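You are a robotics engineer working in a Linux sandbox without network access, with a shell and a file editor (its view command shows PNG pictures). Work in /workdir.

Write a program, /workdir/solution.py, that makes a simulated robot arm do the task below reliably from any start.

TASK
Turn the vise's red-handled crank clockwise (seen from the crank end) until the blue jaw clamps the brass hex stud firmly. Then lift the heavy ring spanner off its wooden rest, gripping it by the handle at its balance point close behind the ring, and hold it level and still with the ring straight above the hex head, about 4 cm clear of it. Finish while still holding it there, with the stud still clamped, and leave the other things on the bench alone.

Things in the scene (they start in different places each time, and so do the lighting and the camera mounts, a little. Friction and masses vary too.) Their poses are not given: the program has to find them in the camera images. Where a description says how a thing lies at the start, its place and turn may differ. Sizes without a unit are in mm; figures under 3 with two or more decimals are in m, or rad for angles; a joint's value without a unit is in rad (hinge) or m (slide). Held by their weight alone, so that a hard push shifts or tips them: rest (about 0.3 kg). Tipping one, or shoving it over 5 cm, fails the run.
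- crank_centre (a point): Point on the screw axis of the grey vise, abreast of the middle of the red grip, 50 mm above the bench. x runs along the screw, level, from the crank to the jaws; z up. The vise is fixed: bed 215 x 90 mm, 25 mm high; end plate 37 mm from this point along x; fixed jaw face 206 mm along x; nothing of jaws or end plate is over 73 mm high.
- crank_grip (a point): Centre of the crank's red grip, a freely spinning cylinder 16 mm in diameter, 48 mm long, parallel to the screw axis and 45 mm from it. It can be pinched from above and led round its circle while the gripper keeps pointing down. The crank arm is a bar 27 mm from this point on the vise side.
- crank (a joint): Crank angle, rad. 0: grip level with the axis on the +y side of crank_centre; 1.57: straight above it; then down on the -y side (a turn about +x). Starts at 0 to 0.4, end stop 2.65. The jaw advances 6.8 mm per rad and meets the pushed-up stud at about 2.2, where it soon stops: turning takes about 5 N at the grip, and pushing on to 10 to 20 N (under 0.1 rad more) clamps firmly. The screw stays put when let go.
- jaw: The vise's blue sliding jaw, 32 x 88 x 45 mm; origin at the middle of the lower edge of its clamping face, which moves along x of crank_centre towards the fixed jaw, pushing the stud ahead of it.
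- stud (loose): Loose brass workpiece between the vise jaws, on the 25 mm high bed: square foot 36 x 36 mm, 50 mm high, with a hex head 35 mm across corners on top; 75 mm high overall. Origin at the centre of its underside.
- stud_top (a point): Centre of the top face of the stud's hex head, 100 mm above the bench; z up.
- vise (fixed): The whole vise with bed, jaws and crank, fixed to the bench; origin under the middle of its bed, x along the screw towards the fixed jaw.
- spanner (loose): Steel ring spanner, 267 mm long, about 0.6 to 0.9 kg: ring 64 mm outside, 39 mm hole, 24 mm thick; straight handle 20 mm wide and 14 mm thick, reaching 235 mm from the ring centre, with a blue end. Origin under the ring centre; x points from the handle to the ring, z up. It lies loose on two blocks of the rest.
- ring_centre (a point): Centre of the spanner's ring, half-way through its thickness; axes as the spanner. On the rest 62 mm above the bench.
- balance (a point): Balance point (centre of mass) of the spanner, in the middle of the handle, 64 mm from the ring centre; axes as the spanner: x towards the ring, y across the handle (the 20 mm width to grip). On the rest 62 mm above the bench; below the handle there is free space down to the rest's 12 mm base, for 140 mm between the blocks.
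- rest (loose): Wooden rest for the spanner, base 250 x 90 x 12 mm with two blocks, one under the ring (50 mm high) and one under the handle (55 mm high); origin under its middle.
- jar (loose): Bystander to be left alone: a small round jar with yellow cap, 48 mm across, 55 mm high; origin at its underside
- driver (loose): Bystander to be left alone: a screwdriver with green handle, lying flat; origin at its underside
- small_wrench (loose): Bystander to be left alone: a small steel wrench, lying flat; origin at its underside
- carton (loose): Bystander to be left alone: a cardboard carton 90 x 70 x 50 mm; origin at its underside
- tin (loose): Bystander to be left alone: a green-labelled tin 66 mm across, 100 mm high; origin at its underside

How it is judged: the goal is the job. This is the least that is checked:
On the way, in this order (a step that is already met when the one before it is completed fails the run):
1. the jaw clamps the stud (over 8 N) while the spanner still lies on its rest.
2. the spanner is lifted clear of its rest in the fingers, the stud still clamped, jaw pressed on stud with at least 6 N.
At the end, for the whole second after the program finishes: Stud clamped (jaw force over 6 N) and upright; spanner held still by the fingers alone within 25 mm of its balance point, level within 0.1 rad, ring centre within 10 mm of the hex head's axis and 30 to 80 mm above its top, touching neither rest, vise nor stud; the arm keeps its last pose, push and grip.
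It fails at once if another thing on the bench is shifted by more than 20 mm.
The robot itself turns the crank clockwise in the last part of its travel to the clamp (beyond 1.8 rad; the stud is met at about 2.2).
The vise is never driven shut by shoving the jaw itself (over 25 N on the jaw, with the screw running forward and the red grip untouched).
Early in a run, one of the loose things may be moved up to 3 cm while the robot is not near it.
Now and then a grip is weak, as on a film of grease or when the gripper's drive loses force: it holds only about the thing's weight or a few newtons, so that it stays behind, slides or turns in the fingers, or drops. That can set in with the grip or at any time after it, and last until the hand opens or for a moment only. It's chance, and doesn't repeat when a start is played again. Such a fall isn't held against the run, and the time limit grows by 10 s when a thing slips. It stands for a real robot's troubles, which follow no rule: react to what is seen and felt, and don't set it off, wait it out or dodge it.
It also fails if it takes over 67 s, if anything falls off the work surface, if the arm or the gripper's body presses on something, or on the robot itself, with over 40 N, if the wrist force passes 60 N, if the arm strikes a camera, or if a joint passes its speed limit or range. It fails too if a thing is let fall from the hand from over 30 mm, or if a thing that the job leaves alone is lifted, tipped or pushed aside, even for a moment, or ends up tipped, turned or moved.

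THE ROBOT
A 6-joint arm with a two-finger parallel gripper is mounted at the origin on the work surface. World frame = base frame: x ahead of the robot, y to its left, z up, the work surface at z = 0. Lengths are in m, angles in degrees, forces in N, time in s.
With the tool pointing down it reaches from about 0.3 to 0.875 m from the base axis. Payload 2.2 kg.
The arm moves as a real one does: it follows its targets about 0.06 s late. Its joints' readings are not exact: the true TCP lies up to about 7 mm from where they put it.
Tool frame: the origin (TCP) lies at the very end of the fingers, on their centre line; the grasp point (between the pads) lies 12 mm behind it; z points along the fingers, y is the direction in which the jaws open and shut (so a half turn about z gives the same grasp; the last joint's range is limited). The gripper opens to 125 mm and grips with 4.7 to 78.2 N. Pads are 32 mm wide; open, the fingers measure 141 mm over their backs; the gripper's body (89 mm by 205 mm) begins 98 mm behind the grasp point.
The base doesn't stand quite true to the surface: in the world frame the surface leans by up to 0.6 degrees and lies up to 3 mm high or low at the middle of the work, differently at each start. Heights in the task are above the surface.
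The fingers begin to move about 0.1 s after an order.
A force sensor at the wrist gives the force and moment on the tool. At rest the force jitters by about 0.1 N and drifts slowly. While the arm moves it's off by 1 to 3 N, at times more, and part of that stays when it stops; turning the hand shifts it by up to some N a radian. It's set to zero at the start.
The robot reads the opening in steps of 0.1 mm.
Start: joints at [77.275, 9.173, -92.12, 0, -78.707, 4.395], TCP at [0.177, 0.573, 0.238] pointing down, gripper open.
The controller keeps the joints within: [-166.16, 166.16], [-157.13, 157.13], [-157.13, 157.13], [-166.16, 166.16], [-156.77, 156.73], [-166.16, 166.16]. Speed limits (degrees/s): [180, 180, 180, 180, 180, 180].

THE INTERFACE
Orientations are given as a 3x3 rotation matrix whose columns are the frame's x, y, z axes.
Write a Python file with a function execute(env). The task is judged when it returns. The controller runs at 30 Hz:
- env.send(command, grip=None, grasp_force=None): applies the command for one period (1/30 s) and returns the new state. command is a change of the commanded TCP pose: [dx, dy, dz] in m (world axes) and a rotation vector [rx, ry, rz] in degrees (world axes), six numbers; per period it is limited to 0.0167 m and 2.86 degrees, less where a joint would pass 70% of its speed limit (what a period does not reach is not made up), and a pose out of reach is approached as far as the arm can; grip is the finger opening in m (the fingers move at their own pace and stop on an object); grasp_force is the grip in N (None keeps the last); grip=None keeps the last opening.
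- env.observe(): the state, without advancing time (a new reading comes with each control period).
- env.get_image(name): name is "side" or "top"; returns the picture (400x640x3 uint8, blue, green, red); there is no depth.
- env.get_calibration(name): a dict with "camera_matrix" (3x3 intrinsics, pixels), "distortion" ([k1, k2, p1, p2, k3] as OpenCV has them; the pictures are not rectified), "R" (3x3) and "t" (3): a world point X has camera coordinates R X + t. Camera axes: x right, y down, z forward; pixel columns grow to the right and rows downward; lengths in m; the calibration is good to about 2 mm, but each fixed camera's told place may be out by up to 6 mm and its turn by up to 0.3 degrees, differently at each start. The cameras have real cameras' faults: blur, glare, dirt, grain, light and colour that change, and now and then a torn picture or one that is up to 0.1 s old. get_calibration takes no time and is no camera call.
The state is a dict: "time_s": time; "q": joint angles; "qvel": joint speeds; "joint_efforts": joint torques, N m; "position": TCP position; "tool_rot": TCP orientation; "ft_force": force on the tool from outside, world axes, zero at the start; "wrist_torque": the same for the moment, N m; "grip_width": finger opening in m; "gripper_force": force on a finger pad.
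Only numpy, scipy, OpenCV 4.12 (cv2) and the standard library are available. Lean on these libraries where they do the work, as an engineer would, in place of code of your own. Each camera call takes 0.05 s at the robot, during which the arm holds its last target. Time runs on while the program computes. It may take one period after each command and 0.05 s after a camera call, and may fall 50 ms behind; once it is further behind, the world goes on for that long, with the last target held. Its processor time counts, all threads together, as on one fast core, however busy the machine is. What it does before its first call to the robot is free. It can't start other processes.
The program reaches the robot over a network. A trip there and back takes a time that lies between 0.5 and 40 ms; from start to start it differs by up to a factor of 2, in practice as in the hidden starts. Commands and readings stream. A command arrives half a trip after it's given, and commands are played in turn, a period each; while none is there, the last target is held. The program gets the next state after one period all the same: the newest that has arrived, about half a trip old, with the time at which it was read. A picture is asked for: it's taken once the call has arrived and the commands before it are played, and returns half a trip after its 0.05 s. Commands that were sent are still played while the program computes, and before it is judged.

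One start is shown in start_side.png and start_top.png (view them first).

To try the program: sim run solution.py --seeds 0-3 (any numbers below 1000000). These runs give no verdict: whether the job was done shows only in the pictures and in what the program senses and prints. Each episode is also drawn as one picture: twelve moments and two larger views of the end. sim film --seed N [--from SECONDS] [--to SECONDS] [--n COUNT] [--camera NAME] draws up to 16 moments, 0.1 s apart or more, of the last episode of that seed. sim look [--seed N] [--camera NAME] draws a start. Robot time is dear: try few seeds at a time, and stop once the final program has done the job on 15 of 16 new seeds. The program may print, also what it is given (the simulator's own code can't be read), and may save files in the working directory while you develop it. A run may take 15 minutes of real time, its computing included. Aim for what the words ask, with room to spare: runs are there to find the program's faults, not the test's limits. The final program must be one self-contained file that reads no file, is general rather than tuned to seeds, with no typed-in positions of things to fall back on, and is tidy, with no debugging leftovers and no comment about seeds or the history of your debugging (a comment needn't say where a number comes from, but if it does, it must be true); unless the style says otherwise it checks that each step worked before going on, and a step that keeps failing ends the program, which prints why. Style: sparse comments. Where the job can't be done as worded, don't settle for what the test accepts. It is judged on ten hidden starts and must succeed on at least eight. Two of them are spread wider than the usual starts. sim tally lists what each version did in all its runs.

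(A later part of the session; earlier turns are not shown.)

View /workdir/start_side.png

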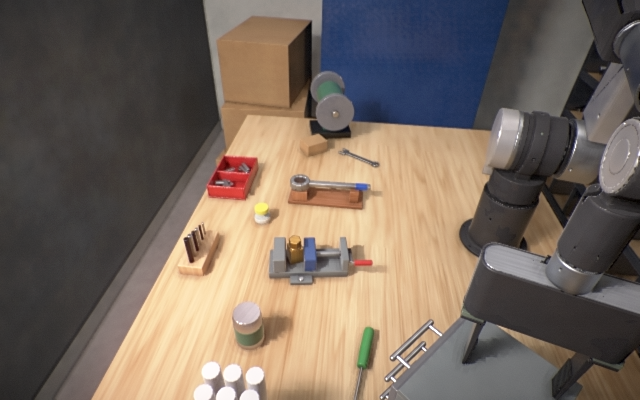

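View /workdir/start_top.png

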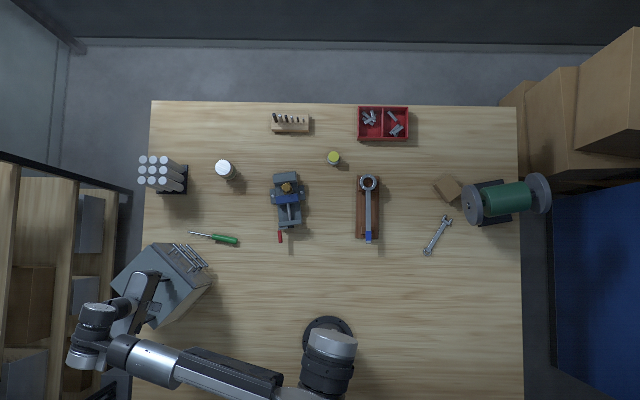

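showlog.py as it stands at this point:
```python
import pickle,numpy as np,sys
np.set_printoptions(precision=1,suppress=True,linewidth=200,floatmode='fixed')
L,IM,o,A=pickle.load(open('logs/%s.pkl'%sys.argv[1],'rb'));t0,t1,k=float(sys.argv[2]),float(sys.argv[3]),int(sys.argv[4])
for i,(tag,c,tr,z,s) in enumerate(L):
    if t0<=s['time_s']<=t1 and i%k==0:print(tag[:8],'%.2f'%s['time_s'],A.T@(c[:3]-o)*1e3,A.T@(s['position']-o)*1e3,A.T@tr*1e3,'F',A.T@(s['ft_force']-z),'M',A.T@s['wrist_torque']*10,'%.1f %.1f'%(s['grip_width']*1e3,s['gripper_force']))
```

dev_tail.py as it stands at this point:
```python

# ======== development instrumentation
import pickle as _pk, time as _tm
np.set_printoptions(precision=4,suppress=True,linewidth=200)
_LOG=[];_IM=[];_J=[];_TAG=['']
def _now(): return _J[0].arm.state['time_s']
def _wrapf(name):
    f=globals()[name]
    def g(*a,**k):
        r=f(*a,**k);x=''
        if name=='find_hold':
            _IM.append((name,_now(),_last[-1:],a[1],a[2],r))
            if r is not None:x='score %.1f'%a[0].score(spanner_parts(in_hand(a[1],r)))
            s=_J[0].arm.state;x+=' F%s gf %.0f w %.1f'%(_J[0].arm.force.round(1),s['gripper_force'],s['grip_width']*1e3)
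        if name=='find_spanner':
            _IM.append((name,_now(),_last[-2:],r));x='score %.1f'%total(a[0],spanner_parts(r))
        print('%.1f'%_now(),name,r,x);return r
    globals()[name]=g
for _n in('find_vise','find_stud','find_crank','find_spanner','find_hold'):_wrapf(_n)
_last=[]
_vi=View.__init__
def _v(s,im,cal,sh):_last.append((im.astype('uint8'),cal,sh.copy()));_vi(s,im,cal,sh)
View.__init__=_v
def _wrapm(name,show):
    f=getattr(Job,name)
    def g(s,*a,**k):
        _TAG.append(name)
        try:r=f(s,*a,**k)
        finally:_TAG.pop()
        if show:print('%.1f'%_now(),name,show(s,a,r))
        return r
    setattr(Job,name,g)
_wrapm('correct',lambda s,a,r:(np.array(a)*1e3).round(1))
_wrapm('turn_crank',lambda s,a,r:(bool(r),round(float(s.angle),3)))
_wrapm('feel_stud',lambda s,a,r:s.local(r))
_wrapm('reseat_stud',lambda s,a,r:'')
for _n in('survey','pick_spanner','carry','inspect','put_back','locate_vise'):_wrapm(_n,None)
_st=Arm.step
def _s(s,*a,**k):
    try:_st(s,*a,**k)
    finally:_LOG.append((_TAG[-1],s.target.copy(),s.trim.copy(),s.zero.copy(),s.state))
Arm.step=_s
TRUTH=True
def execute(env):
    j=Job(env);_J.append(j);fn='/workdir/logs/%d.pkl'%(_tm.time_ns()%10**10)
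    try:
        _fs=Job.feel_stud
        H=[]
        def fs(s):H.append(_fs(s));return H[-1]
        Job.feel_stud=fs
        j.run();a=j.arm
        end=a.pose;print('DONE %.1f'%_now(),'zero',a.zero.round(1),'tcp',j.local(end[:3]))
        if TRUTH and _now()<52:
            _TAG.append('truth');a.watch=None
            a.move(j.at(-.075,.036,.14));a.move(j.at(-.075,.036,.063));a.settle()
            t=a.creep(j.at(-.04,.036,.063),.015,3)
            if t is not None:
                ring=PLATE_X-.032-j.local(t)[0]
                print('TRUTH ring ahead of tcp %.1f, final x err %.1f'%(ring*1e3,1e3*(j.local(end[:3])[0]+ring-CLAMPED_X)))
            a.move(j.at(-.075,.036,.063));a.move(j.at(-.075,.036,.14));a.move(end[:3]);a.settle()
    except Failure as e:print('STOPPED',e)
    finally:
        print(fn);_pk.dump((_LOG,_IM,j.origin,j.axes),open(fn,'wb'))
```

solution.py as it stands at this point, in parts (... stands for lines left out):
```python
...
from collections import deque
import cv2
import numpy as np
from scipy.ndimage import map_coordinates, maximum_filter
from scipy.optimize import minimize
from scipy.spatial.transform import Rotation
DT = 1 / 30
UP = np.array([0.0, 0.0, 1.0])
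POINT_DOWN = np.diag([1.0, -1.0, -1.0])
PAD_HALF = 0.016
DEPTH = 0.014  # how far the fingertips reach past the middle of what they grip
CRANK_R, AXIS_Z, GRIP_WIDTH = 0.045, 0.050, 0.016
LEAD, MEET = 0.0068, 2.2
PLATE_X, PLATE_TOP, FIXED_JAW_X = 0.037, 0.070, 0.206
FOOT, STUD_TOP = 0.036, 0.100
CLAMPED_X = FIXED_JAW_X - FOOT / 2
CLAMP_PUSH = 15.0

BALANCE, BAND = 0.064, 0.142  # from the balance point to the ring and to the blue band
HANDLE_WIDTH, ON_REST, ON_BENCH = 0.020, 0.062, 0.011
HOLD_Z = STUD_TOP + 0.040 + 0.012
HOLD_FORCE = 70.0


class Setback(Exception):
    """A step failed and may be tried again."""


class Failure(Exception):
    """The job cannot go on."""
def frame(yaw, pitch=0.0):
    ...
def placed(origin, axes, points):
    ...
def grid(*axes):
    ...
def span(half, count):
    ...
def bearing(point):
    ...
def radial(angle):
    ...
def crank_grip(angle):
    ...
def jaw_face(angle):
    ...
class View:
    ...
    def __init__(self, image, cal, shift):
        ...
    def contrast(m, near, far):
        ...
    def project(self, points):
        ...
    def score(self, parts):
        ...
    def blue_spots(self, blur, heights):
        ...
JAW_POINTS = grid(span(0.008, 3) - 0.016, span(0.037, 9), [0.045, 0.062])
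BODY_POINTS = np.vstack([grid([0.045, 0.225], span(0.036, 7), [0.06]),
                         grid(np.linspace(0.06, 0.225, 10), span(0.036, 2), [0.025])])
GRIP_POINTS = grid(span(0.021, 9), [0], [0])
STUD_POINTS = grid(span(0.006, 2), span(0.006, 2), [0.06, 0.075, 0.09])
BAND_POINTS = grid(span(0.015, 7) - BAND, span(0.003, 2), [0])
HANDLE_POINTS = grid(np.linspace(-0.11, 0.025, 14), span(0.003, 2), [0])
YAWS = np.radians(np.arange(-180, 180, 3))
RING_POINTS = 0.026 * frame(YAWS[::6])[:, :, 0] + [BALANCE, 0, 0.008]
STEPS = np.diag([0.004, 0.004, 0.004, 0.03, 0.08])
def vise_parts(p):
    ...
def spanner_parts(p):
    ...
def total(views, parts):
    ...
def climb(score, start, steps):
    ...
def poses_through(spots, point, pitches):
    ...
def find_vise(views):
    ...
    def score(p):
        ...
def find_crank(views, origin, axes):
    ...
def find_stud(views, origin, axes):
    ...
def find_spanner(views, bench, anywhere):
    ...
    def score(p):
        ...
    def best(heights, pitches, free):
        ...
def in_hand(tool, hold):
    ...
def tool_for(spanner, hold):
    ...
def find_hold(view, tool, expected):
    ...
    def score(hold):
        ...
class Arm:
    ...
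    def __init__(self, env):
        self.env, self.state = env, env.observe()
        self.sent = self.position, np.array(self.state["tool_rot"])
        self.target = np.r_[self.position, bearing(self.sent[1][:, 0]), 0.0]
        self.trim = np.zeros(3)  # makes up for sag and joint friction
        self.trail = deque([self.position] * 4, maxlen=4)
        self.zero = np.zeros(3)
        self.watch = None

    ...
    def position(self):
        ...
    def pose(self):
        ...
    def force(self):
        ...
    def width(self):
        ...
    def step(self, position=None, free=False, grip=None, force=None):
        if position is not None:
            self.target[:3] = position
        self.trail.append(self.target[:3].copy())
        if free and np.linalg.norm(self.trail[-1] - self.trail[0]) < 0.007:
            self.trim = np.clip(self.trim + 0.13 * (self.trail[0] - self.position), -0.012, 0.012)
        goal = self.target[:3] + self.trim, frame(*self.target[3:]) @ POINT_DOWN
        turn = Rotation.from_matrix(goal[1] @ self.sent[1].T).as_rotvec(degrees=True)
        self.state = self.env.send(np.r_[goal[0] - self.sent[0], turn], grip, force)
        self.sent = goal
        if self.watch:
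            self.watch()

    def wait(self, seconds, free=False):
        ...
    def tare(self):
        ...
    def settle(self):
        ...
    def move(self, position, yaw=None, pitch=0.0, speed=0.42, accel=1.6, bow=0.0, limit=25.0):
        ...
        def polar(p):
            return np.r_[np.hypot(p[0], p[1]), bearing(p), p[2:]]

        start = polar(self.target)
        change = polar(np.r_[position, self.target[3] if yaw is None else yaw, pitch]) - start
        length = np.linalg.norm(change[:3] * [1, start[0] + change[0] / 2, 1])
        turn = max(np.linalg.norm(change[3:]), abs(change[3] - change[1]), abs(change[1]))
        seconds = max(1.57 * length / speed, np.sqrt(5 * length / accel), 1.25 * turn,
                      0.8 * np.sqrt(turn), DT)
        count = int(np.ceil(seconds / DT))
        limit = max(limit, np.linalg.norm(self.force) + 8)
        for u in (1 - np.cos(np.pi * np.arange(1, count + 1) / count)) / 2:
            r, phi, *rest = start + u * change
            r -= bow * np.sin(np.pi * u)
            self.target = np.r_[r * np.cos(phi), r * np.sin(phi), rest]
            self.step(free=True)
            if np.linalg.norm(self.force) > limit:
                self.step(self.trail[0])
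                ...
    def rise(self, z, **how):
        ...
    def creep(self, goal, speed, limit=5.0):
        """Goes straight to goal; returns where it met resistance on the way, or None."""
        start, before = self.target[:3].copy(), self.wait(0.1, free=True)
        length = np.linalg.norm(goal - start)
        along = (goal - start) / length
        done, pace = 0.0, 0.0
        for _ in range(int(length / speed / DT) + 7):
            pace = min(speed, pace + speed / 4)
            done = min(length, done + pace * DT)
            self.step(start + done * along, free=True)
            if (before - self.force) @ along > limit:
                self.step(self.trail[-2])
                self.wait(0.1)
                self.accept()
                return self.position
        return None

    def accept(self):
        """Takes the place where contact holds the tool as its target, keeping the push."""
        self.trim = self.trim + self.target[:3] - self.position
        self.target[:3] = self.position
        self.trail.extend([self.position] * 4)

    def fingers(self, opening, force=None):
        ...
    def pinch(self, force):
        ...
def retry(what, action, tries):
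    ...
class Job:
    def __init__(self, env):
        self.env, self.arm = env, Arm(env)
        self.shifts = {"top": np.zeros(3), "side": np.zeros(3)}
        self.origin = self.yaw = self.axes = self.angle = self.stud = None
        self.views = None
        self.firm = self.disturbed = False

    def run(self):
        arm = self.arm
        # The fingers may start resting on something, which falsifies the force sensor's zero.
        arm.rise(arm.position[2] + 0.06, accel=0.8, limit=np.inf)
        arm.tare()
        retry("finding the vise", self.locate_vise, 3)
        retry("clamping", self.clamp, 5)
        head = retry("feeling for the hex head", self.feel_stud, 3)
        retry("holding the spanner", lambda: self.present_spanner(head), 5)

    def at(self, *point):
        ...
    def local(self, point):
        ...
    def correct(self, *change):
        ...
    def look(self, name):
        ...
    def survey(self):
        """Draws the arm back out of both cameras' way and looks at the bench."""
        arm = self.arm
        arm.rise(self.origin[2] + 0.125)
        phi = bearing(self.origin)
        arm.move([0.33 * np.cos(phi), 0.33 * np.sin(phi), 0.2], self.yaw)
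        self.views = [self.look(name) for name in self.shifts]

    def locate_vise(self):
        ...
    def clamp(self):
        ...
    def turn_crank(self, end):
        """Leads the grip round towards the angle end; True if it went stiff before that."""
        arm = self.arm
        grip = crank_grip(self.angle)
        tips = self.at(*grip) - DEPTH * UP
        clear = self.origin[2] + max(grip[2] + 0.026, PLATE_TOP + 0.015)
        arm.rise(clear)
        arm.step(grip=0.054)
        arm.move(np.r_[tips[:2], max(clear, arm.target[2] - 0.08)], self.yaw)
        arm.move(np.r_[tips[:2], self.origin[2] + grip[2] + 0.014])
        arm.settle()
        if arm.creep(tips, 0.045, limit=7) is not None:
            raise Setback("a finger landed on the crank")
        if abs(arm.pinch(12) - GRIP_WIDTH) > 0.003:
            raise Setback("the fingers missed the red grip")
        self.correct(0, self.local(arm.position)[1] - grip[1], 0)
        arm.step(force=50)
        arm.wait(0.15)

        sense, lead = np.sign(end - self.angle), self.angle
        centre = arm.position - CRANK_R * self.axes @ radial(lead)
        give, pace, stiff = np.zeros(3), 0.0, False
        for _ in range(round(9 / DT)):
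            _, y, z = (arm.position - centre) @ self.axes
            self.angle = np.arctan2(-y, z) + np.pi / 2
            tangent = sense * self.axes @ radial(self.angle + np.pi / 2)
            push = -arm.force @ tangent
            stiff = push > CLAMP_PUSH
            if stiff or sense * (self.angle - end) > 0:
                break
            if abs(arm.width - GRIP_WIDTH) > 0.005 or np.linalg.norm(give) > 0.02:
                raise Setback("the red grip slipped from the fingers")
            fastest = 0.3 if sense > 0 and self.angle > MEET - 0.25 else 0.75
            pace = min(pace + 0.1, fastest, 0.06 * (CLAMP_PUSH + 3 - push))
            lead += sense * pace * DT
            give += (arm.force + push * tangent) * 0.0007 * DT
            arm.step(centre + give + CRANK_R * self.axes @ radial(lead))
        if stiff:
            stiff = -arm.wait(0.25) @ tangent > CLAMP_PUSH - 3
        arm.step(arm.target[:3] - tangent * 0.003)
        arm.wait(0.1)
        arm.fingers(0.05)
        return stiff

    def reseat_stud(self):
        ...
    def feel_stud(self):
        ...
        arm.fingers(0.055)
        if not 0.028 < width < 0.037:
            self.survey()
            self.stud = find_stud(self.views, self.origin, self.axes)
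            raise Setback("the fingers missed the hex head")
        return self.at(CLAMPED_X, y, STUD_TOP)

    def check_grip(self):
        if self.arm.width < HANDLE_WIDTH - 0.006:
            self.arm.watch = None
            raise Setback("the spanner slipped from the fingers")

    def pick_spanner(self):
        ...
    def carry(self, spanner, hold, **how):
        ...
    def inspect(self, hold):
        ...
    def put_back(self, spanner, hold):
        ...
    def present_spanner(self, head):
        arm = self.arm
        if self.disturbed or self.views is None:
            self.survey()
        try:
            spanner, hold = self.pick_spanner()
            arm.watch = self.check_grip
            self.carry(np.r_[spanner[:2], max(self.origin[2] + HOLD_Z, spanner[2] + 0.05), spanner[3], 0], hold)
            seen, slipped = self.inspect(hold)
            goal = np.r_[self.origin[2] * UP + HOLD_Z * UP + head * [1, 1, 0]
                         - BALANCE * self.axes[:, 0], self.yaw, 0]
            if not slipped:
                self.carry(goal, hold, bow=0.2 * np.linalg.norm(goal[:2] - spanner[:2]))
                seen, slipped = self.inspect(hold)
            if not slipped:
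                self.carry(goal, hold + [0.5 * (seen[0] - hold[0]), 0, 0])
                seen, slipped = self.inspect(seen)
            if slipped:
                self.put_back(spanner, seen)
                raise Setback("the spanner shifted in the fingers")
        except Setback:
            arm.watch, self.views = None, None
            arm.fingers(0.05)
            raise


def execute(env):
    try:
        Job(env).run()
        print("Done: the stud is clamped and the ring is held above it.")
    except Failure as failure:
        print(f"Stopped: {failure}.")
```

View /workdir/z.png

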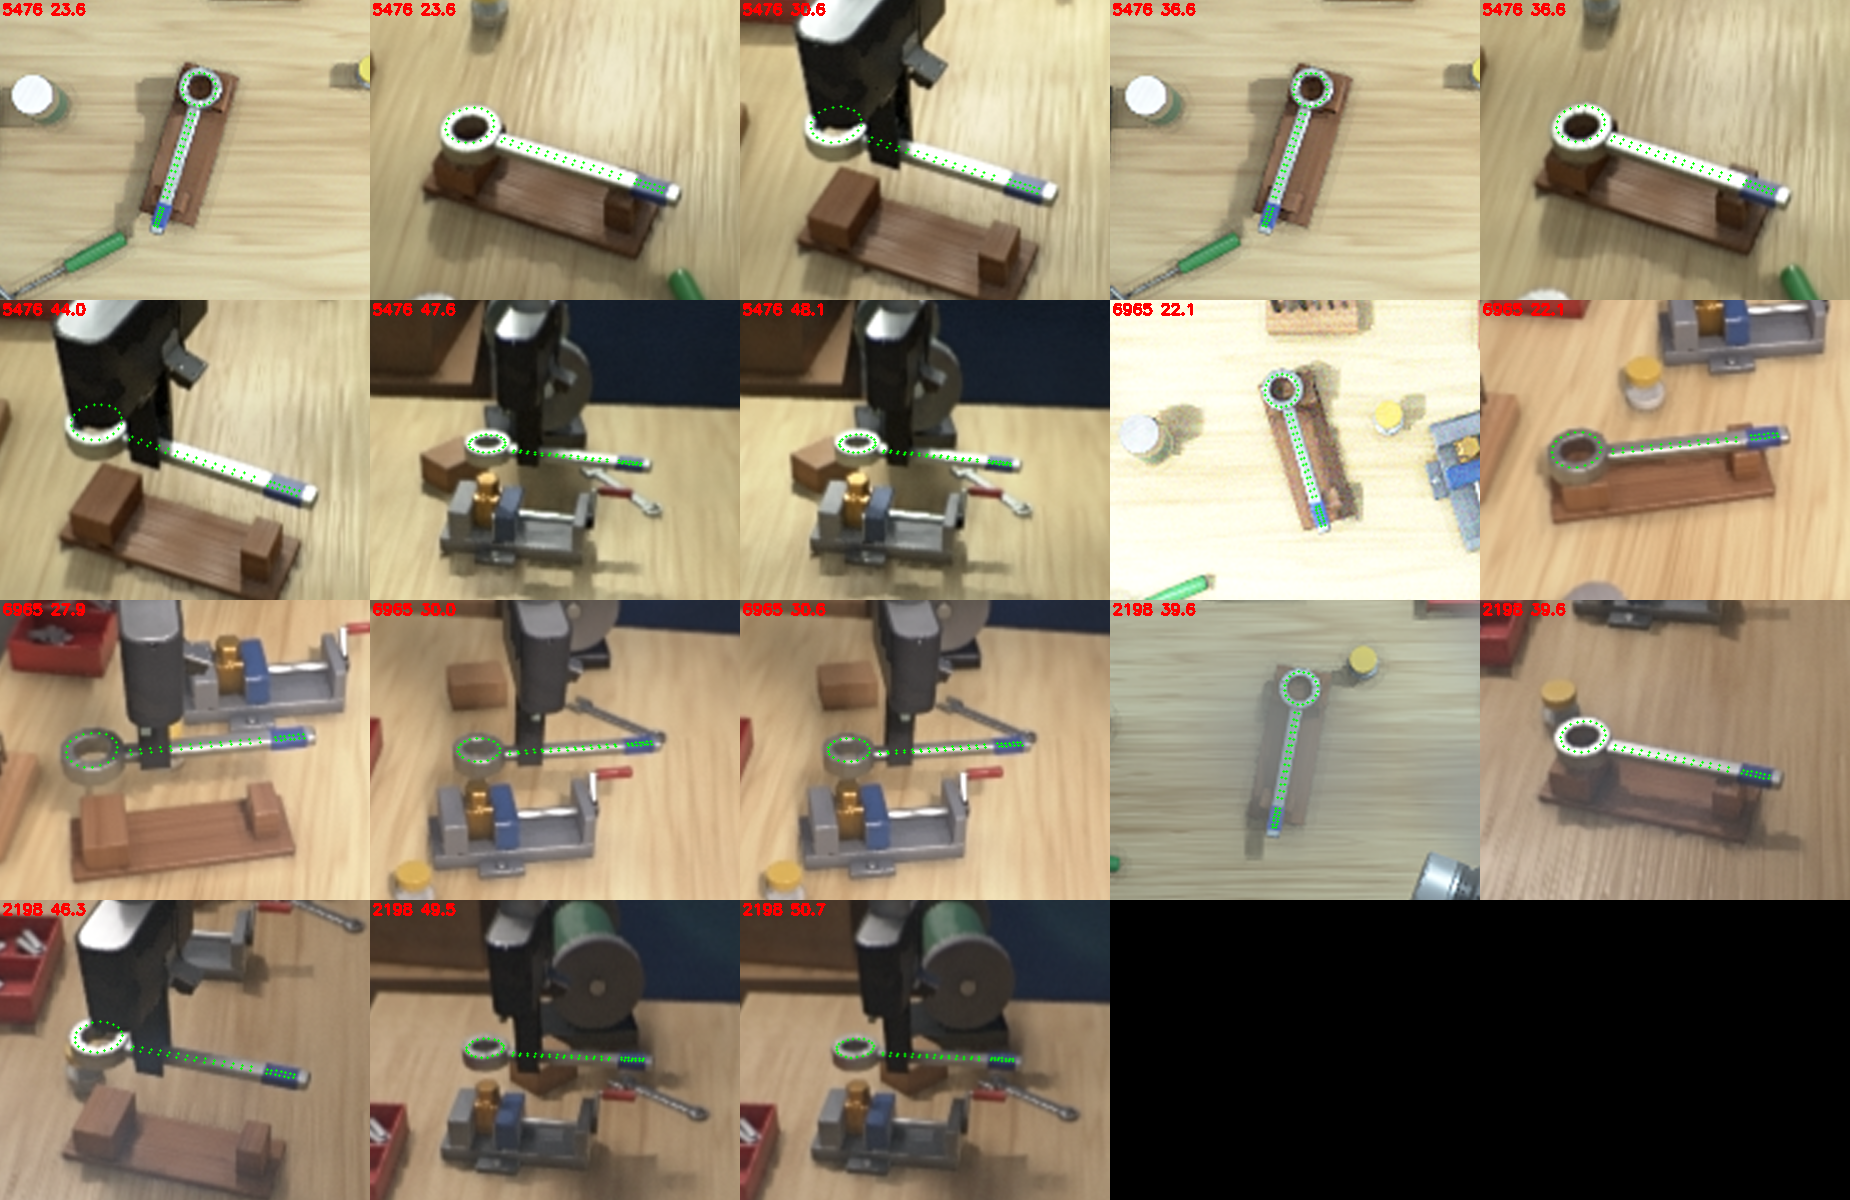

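```bash
cd /workdir; cat > tilt.py <<'E'
import pickle,glob,os,sys
from solution import *
np.set_printoptions(precision=1,suppress=True,linewidth=200,floatmode='fixed')
for f in sorted(glob.glob('logs/*.pkl'),key=os.path.getmtime)[-int(sys.argv[1]):]:
    L,IM,o,A=pickle.load(open(f,'rb'));print(f,L[-1][3],L[0][4]['position']*1e3)
    for tag in('locate_vise','feel_stud','pick_spanner','inspect'):
        e=[x for x in L if x[0]==tag][-1 if tag=='inspect' else -12]
        print('  ',tag,e[2]*1e3,1e3*Rotation.from_matrix(e[4]['tool_rot']@(frame(*e[1][3:])@POINT_DOWN).T).as_rotvec())
E
python3 tilt.py 7; python3 showlog.py 2368392198 0 1.5 2
```

```text
logs/9168251009.pkl [ -1.8   2.0 -29.0] [176.6 573.5 238.4]
   locate_vise [4.3 1.7 4.2] [-5.0 12.9  1.0]
   feel_stud [5.1 1.0 6.7] [-2.5 11.1 -1.1]
   pick_spanner [ 4.2 -2.3  5.0] [2.6 8.8 1.3]
   inspect [5.5 3.3 8.9] [-6.3 12.1 -1.3]
logs/9042211831.pkl [ 1.3 -1.4 -4.6] [175.0 570.2 232.0]
   locate_vise [-1.7 -3.2 -6.4] [ 0.9 -4.0 -0.5]
   feel_stud [-0.8 -2.6 -5.5] [  0.4 -10.3   0.5]
   pick_spanner [-1.1 -2.7 -5.7] [ -3.3 -10.2  -2.2]
   inspect [-1.1 -3.3 -6.1] [  0.4 -10.9  -1.8]
logs/8195105476.pkl [0.1 0.3 0.4] [175.8 573.4 238.3]
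   locate_vise [-0.7 -0.1 -0.1] [0.7 7.6 0.6]
   feel_stud [-0.6 -0.5  0.6] [-3.0 -0.4  0.5]
   pick_spanner [-0.2 -0.1  0.5] [-2.5 -0.3 -0.6]
   inspect [-0.8 -0.1 -0.3] [-1.6 -0.4  0.1]
logs/8187425544.pkl [-0.4 -0.1  0.3] [175.9 573.4 238.3]
   locate_vise [-0.7 -0.1 -0.1] [-3.4  5.8  0.3]
   feel_stud [-0.2 -0.2  0.6] [-2.9 -0.3 -0.3]
   pick_spanner [0.1 0.3 0.5] [-1.1 -0.5 -0.4]
   inspect [-0.7  0.2 -0.3] [-2.1 -0.6  0.4]
logs/2368392198.pkl [  5.3  -2.1 -33.4] [176.5 574.1 238.9]
   locate_vise [ 9.9 -5.3 10.5] [16.0 25.6 -4.8]
   feel_stud [10.3 -3.9 12.0] [14.0 23.5 -4.6]
   pick_spanner [10.9  3.1 10.1] [-0.7 23.3 -5.0]
   inspect [10.0 -5.6 12.0] [16.2 23.1 -4.0]
logs/7947726965.pkl [-3.6 -3.4 -7.8] [177.0 572.9 236.0]
   locate_vise [ 0.5 -0.5 -2.4] [0.0 5.1 3.3]
   feel_stud [ 0.7 -1.2 -1.7] [1.4 0.2 2.2]
   pick_spanner [ 0.8  0.1 -1.7] [ 0.9 -0.0  0.9]
   inspect [ 0.4 -0.4 -2.5] [0.7 0.1 2.5]
logs/7925493602.pkl [ -3.1   0.6 -22.1] [177.2 573.4 236.6]
   locate_vise [ 0.7 -0.2 -1.8] [-2.3  7.5  1.3]
   feel_stud [ 0.7  0.8 -1.1] [ 0.5 -0.7  1.0]
   pick_spanner [ 1.2  0.1 -1.1] [ 1.3 -1.1  1.1]
   inspect [ 1.1  0.2 -1.3] [0.6 1.3 1.1]
 0.03 [-346.0  812.9  244.7] [-346.1  812.9  244.3] [0.0 0.0 0.0] F [ 0.1  0.1 -0.1] M [ 0.1 -0.4  0.0] 125.0 16.7
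 0.10 [-346.0  812.9  247.9] [-346.1  812.9  244.3] [0.0 0.0 0.0] F [ 1.3  1.3 -2.5] M [ 3.0 -3.6  0.2] 125.0 15.5
 0.17 [-346.0  812.9  253.9] [-346.2  812.6  244.4] [0.0 0.0 0.1] F [  5.7   4.8 -18.1] M [14.8 -7.1  4.6] 125.0 7.7
 0.23 [-346.0  812.9  262.2] [-347.8  808.0  244.9] [0.0 0.0 0.1] F [  6.9  -0.5 -33.2] M [1.3 2.5 0.8] 125.0 0.2
 0.30 [-346.0  812.9  271.8] [-350.4  802.7  248.6] [0.0 0.0 0.1] F [  4.5  -2.8 -35.7] M [-1.6  5.5  0.5] 125.0 0.0
 0.37 [-346.0  812.9  281.6] [-349.7  803.7  258.7] [0.0 0.0 0.1] F [  5.9  -2.0 -33.0] M [-0.4  3.7  0.5] 125.0 0.0
 0.43 [-346.0  812.9  290.7] [-349.7  805.1  269.8] [0.0 0.0 0.1] F [  5.2  -1.6 -32.8] M [-0.1  4.1  0.6] 125.0 0.0
 0.50 [-346.0  812.9  297.9] [-349.6  805.6  279.3] [0.0 0.0 0.1] F [  5.4  -1.3 -33.0] M [-0.4  4.4  0.6] 125.0 0.0
 0.57 [-346.0  812.9  302.6] [-349.4  806.0  286.7] [0.0 0.0 0.1] F [  6.3  -1.7 -32.7] M [-0.4  3.9  0.7] 125.0 0.0
 0.63 [-346.0  812.9  304.3] [-349.7  806.2  291.6] [0.9 1.8 3.0] F [  5.2  -2.6 -33.7] M [-0.8  4.5  0.6] 125.0 0.0
 0.70 [-346.0  812.9  304.3] [-348.9  807.6  295.8] [1.8 3.5 5.7] F [  5.3  -1.7 -33.6] M [-0.7  4.3  0.5] 125.0 0.0
 0.77 [-346.0  812.9  304.3] [-347.7  809.9  299.1] [2.5 4.7 7.7] F [  5.7  -1.4 -33.2] M [-0.2  3.8  0.5] 125.0 0.0
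 0.83 [-346.0  812.9  304.3] [-347.1  811.0  300.4] [2.9 5.4 8.9] F [  5.5  -1.0 -33.3] M [-0.1  4.0  0.6] 125.0 0.0
locate_v 1.30 [-345.9  812.9  304.3] [-346.8  811.4  301.2] [2.9 5.6 9.3] F [-0.1 -0.1  0.1] M [-0.6  4.0  0.6] 125.0 0.0
locate_v 1.37 [-344.5  812.5  304.2] [-346.8  811.2  301.4] [ 3.1  6.0 10.1] F [-0.6 -0.4 -0.3] M [-0.5  4.8  0.5] 121.9 0.0
locate_v 1.43 [-341.7  811.8  304.1] [-345.3  811.4  302.1] [ 3.4  6.4 10.8] F [-0.7 -0.1 -0.3] M [-0.0  4.8  0.6] 108.0 0.0
locate_v 1.50 [-337.5  810.8  304.0] [-342.1  811.3  302.9] [ 3.6  6.7 11.3] F [-0.4  0.0  0.1] M [-0.1  4.5  0.5] 90.7 0.0
```

```bash
cd /workdir; python3 - <<'E'
s=open('solution.py').read()
def rep(a,b):
    global s
    assert s.count(a)==1,a
    s=s.replace(a,b)
rep('''        self.trim = np.zeros(3)  # makes up for sag and joint friction
        self.trail = deque([self.position] * 4, maxlen=4)
''','''        self.trim, self.twist = np.zeros(3), np.zeros(3)  # make up for sag and joint friction
        self.trail = deque([self.target.copy()] * 4, maxlen=4)
''')
rep('''        self.trail.append(self.target[:3].copy())
        if free and np.linalg.norm(self.trail[-1] - self.trail[0]) < 0.007:
            self.trim = np.clip(self.trim + 0.13 * (self.trail[0] - self.position), -0.012, 0.012)
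        goal = self.target[:3] + self.trim, frame(*self.target[3:]) @ POINT_DOWN
''','''        self.trail.append(self.target.copy())
        axes = frame(*self.target[3:]) @ POINT_DOWN
        if free and np.linalg.norm(self.trail[-1] - self.trail[0]) < 0.007:
            lean = Rotation.from_matrix(axes @ np.transpose(self.state["tool_rot"])).as_rotvec()
            self.trim = np.clip(self.trim + 0.13 * (self.trail[0][:3] - self.position), -0.03, 0.03)
            self.twist = np.clip(self.twist + 0.06 * lean, -0.07, 0.07)
        goal = self.target[:3] + self.trim, Rotation.from_rotvec(self.twist).as_matrix() @ axes
''')
rep("self.step(self.trail[0])","self.step(self.trail[0][:3])")
rep("self.step(self.trail[-2])","self.step(self.trail[-2][:3])")
rep("self.trail.extend([self.position] * 4)","self.trail.extend([self.target.copy()] * 4)")
rep('''limit=np.inf)
''','''limit=np.inf)
        arm.settle()
''')
rep('''        phi = bearing(self.origin)
        arm.move([0.33 * np.cos(phi), 0.33 * np.sin(phi), 0.2], self.yaw)''','''        phi = bearing(arm.target)
        arm.move([0.33 * np.cos(phi), 0.33 * np.sin(phi), 0.2], self.yaw)''')
rep('''        self.correct(0, self.local(arm.position)[1] - grip[1], 0)
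''','''        if self.angle < 0.5:  # here a sideways push cannot turn the crank
            self.correct(0, self.local(arm.position)[1] - grip[1], 0)
''')
rep("(arm.position - centre) @ self.axes","(arm.position - centre - give) @ self.axes")
rep("HOLD_FORCE = 70.0\n","HOLD_FORCE = 70.0\nLAST_REGRIP = 54.0  # s; any later, and there is no time to lay the spanner down and start again\n")
a=s.index("    def check_grip(self):");b=s.index("def execute(env)")
s=s[:a]+'''    def holding(self):
        return self.arm.width > HANDLE_WIDTH - 0.006

    def check_grip(self):
        if not self.holding():
            raise Setback("the spanner slipped from the fingers")

    def sight(self, expected):
        """The hold as the side camera sees it; the expected one if the spanner is hidden."""
        seen = find_hold(self.look("side"), self.arm.pose, expected)
        self.arm.step(free=True)
        return expected if seen is None else seen

    def pick_spanner(self):
        """Grips the spanner at its balance point; returns its pose, the hold and how that looks."""
        arm = self.arm
        spanner = find_spanner(self.views, self.origin[2], self.disturbed)
        if abs(spanner[3] - bearing(spanner)) > 2.7 or not 0.31 < np.hypot(*spanner[:2]) < 0.86:
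            raise Failure("the spanner lies where the hand cannot grip it")
        self.disturbed = True
        normal, clear = frame(*spanner[3:])[:, 2], self.origin[2] + 0.125
        arm.rise(clear)
        arm.step(grip=0.05)
        arm.move(spanner[:3] + normal * max(clear - spanner[2], 0.05), *spanner[3:])
        arm.move(spanner[:3] + normal * 0.022, *spanner[3:])
        arm.settle()
        touch = arm.creep(spanner[:3] - normal * DEPTH, 0.04 if spanner[2] > 0.04 else 0.025)
        if touch is not None:
            if (touch - spanner[:3]) @ normal > 0.002:
                raise Setback("a finger landed on something beside the handle")
            arm.move(touch + normal * 0.002, *spanner[3:])
        arm.tare()
        hold = np.array([0.0, (spanner[:3] - arm.position) @ normal, 0.0])
        arm.fingers(0.0, 15)
        arm.step(force=HOLD_FORCE)
        arm.wait(0.2)
        seen = self.sight(hold)
        if abs(arm.width - HANDLE_WIDTH) > 0.003 or abs(seen[0]) > 0.013:
            raise Setback("the fingers did not close on the balance point")
        if arm.state["gripper_force"] < HOLD_FORCE / 2:
            raise Setback("the grip is weak")
        return spanner, hold, seen

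    def carry(self, spanner, hold, **how):
        tool = tool_for(spanner, hold)
        self.arm.move(tool[:3], *tool[3:], speed=0.3, accel=0.7, **how)
        self.arm.settle()

    def check_hold(self, before, allowed):
        """Looks at the spanner again and returns how it sits; a slip calls for a fresh grip."""
        arm = self.arm
        seen = self.sight(before)
        self.hold = self.hold + (seen - before) * (abs(seen - before) > allowed).any()
        if arm.state["time_s"] < LAST_REGRIP:
            if (abs(seen - before) > allowed).any():
                raise Setback("the spanner shifted in the fingers")
            if arm.state["gripper_force"] < HOLD_FORCE / 2:
                raise Setback("the grip has gone weak")
        return seen

    def put_back(self, spanner):
        arm = self.arm
        hold = np.r_[self.hold[:2], np.clip(self.hold[2], -0.6, 0.6)]
        over = tool_for(spanner, hold)
        way = np.linalg.norm(over[:2] - arm.target[:2])
        arm.move(np.r_[over[:2], max(arm.target[2], over[2] + 0.03)], *over[3:],
                 speed=0.3, accel=0.7, bow=0.2 * way)
        self.carry(spanner + [0, 0, 0.015, 0, 0], hold)
        arm.creep(arm.target[:3] - 0.035 * UP, 0.025)

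    def hold_over(self, head, spanner, seen):
        """Lifts the gripped spanner and brings its ring over the hex head."""
        height = self.origin[2] + HOLD_Z
        self.carry(np.r_[spanner[:2], max(height, spanner[2] + 0.05), spanner[3], 0], self.hold)
        self.check_hold(seen, [0.008, 0.008, 0.06])
        goal = np.r_[(head - BALANCE * self.axes[:, 0])[:2], height, self.yaw, 0]
        self.carry(goal, self.hold, bow=0.2 * np.linalg.norm(goal[:2] - spanner[:2]))
        seen = self.check_hold(self.hold, [0.010, 0.012, 0.06])
        self.hold[0] += 0.7 * (seen[0] - self.hold[0])
        self.carry(goal, self.hold)
        self.check_hold(seen, [0.005, 0.005, 0.04])
        if abs(self.hold[0]) > 0.022:
            raise Setback("the grip is too far from the balance point")
        if -self.arm.wait(0.2)[2] < 1.5:
            raise Setback("the spanner's weight is not in the hand")

    def present_spanner(self, head):
        arm = self.arm
        if self.views is None:
            self.survey()
        try:
            spanner, self.hold, seen = self.pick_spanner()
            arm.watch = self.check_grip
            try:
                self.hold_over(head, spanner, seen)
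            except Setback:
                if self.holding():
                    self.put_back(spanner)
                raise
        except Setback:
            arm.watch = self.views = None
            arm.fingers(0.05)
            raise


'''+s[b:]
rep("        self.views = None\n        self.firm","        self.views = self.hold = None\n        self.firm")
open('solution.py','w').write(s)

d=open('dev_tail.py').read()
d=d.replace("'inspect',","'check_hold',")
d=d.replace("TRUTH=True\n",'''TRUTH=True
FAULT=None
class _Env:
    """injects a faulty grip: FAULT=(tag, nth call, seconds in, kind, duration)"""
    def __init__(s,e):s.e=e;s.n=0;s.prev=None;s.t0=None;s.state=0;s.force=20;s.depth=0
    def __getattr__(s,k):return getattr(s.e,k)
    def send(s,c,grip=None,force=None):
        if force is not None:s.force=force
        if FAULT:
            tag,nth,dt,kind,dur=FAULT;t=s.e.observe()['time_s']
            if s.t0 is None and _CALLS.get(tag,0)==nth:s.t0=t
            if s.state==0 and s.t0 is not None and t>s.t0+dt:
                s.state=1;print('%.1f FAULT'%t,FAULT)
                if kind=='open':grip=s.e.observe()['grip_width']+.008
                else:force=4.7
            elif s.state==1 and t>s.t0+dt+dur:s.state=2;grip=0. if kind=='open' else grip;force=s.force
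        return s.e.send(c,grip,force)
''').replace("j=Job(env)","j=Job(_Env(env))").replace("_TAG.append(name)","_TAG.append(name);_CALLS[name]=_CALLS.get(name,0)+1").replace("_LOG=[];","_CALLS={};_LOG=[];")
open('dev_tail.py','w').write(d)
E
cat > mk.sh <<'E'
cat solution.py dev_tail.py > dev.py; [ -n "$1" ] && echo "$1" >> dev.py; true
E
sh mk.sh "FAULT=('carry',2,1.0,'open',.3)"; sim run dev.py --seeds 14
sh mk.sh "FAULT=('carry',3,0.0,'open',.3)"; sim run dev.py --seeds 15
sh mk.sh "FAULT=('carry',1,0.3,'open',.3)"; sim run dev.py --seeds 16
sh mk.sh "FAULT=('turn_crank',1,5.5,'open',.4)"; sim run dev.py --seeds 18
```

```text
seed 14: ran (48.12 s, 0.39 s of it while the program computed)
  peaks (forces smoothed over 0.04 s; joint_speed as a share of its limit): {'wrist_N': 18.42, 'joint_speed': 0.39}
  printed:
    1.1 find_vise (array([ 0.427 , -0.1959,  0.    ,  0.356 ,  0.2139]), array([-0.0009,  0.0044,  0.    ])) 
    1.1 find_stud [0.184  0.0075] 
    7.8 correct [ 0.   0.  -3.2]
    10.2 correct [0.6 0.  0. ]
    14.1 correct [0.  4.5 0. ]
    18.4 turn_crank (True, 2.114)
    19.8 find_crank 2.2 
    19.8 find_stud [0.19   0.0075] 
    24.2 feel_stud [0.188  0.0083 0.1   ]
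    24.2 find_spanner [0.6536 0.0797 0.0588 0.122  0.    ] score 16.6
    28.4 find_hold [0.0028 0.0126 0.0207] score 8.2 F[-0.8  0.  -2.3] gf 70 w 19.7
    29.5 find_hold [0.0041 0.0143 0.0091] score 7.9 F[-0.7 -0.4 -9. ] gf 70 w 19.7
    30.8 FAULT ('carry', 2, 1.0, 'open', 0.3)
    holding the spanner: the spanner slipped from the fingers
    32.6 find_spanner [ 0.5174 -0.0485  0.0106  0.5627  0.02  ] score 15.2
    37.4 find_hold [0.0019 0.     0.0075] score 7.7 F[ 1.4 -1.3 -3.5] gf 70 w 19.0
    38.8 find_hold [ 0.0006 -0.0001  0.0064] score 7.5 F[ 0.5  0.3 -9.4] gf 70 w 19.0
    40.0 find_hold [-0.0004 -0.0008  0.0076] score 8.2 F[-0.3  0.2 -9.3] gf 70 w 19.0
    40.7 find_hold [-0.0011 -0.0007  0.0082] score 8.2 F[ 0.2 -0.1 -9.2] gf 70 w 19.0
    DONE 41.1 zero [-0.2 -0.   0.7] tcp [0.1237 0.0079 0.1498]
    TRUTH ring ahead of tcp 60.8, final x err -3.5
    /workdir/logs/8515867975.pkl
seed 14 drawn, picture: /workdir/pics/film_27_14.png
1 run
seed 15: ran (51.03 s, 1.17 s of it while the program computed)
  peaks (forces smoothed over 0.04 s; joint_speed as a share of its limit): {'wrist_N': 22.76, 'joint_speed': 0.49}
  printed:
    1.0 find_vise (array([ 0.4816,  0.1964, -0.    ,  0.0783,  0.0545]), array([0.0021, 0.0001, 0.    ])) 
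    1.0 find_stud [0.1825 0.0045] 
    6.4 correct [ 0.   0.  -5.2]
    8.7 correct [-1.9  0.   0. ]
    12.4 correct [ 0.  -3.6  0. ]
    17.1 turn_crank (True, 2.098)
    18.6 find_crank 2.22 
    18.6 find_stud [0.1885 0.003 ] 
    23.4 feel_stud [0.188  0.0052 0.1   ]
    23.4 find_spanner [ 0.6107 -0.1352  0.0568 -0.1168  0.    ] score 16.2
    28.1 find_hold [0.0005 0.0141 0.006 ] score 7.1 F[-0.4 -0.  -1.7] gf 70 w 19.7
    29.3 find_hold [-0.      0.0135  0.0005] score 7.5 F[-0.4  0.  -7.2] gf 70 w 19.7
    31.5 find_hold [0.0028 0.0152 0.0111] score 8.0 F[ 0.   0.4 -7.3] gf 70 w 19.7
    31.8 FAULT ('carry', 3, 0.0, 'open', 0.3)
    32.1 find_hold [-0.0364  0.0009  0.6338] score 4.8 F[ 0.   0.1 -0.4] gf 0 w 27.7
    holding the spanner: the spanner slipped from the fingers
    34.0 find_spanner [ 0.582   0.173   0.0292 -0.2499 -0.3116] score 12.1
    39.2 find_hold [ 0.0054 -0.0007 -0.0404] score 5.0 F[-0.7  0.5 -5. ] gf 0 w 0.4
    holding the spanner: the fingers did not close on the balance point
    41.5 find_spanner [ 0.5799  0.1739  0.0331 -0.2772 -0.2867] score 12.2
    46.9 find_hold [ 0.0112  0.0008 -0.0728] score 5.1 F[-0.5  1.3 -8.1] gf 0 w 0.4
    holding the spanner: the fingers did not close on the balance point
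    49.1 find_spanner [ 0.949  -0.2225 -0.0305 -0.7598 -0.4672] score 11.2
    STOPPED the spanner lies where the hand cannot grip it
    /workdir/logs/8335079040.pkl
seed 15 drawn, picture: /workdir/pics/film_28_15.png
1 run
seed 16: ran (48.45 s, 0.38 s of it while the program computed)
  peaks (forces smoothed over 0.04 s; joint_speed as a share of its limit): {'wrist_N': 33.85, 'joint_speed': 0.39}
  printed:
    1.0 find_vise (array([ 0.4787, -0.205 ,  0.    ,  0.2467,  0.0295]), array([-0.0036,  0.0038,  0.    ])) 
    1.0 find_stud [ 0.1825 -0.0015] 
    7.7 correct [ 0.   0.  -0.3]
    10.1 correct [1.9 0.  0. ]
    15.0 correct [ 0.  15.5  0. ]
    19.7 turn_crank (True, 2.145)
    21.2 find_crank 2.2 
    21.2 find_stud [ 0.1885 -0.0015] 
    25.4 feel_stud [ 0.188  -0.0024  0.1   ]
    25.4 find_spanner [0.6319 0.1536 0.0617 0.2584 0.    ] score 16.8
    30.0 find_hold [0.0019 0.011  0.0185] score 6.9 F[-0.1 -1.  -2.6] gf 70 w 19.7
    30.5 FAULT ('carry', 1, 0.3, 'open', 0.3)
    holding the spanner: the spanner slipped from the fingers
    32.7 find_spanner [0.6344 0.1547 0.0617 0.2365 0.    ] score 16.7
    37.5 find_hold [0.0013 0.0113 0.0196] score 6.9 F[-0.5 -0.1 -2.1] gf 70 w 19.7
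    38.7 find_hold [0.0005 0.0124 0.0137] score 7.3 F[-0.6 -0.6 -6.6] gf 70 w 19.7
    40.8 find_hold [-0.0025  0.0158  0.0071] score 8.0 F[ 0.  -0.6 -6.1] gf 70 w 19.7
    41.4 find_hold [-0.003   0.0156  0.0058] score 8.0 F[-0.1 -0.2 -6.6] gf 70 w 19.7
    DONE 41.8 zero [ -3.6  -0.1 -22.3] tcp [ 0.1256 -0.0026  0.1375]
    TRUTH ring ahead of tcp 61.5, final x err -0.9
    /workdir/logs/772448798.pkl
seed 16 drawn, picture: /workdir/pics/film_29_16.png
1 run
seed 18: stopped at 16.63 s: the force at the wrist passed 60 N (16.63 s, 0.07 s of it while the program computed)
  peaks (forces smoothed over 0.04 s; joint_speed as a share of its limit): {'wrist_N': 60.65, 'joint_speed': 0.24}
  printed:
    1.3 find_vise (array([ 0.4212, -0.1865,  0.    , -0.1351,  0.1764]), array([0.0006, 0.    , 0.    ])) 
    1.3 find_stud [0.1765 0.    ] 
    7.9 correct [ 0.   0.  -2.7]
    10.1 correct [-2.6  0.   0. ]
    13.5 correct [ 0.  -1.9  0. ]
    15.9 FAULT ('turn_crank', 1, 5.5, 'open', 0.4)
    /workdir/logs/6861152274.pkl
seed 18 drawn, picture: /workdir/pics/film_30_18.png
1 run
```

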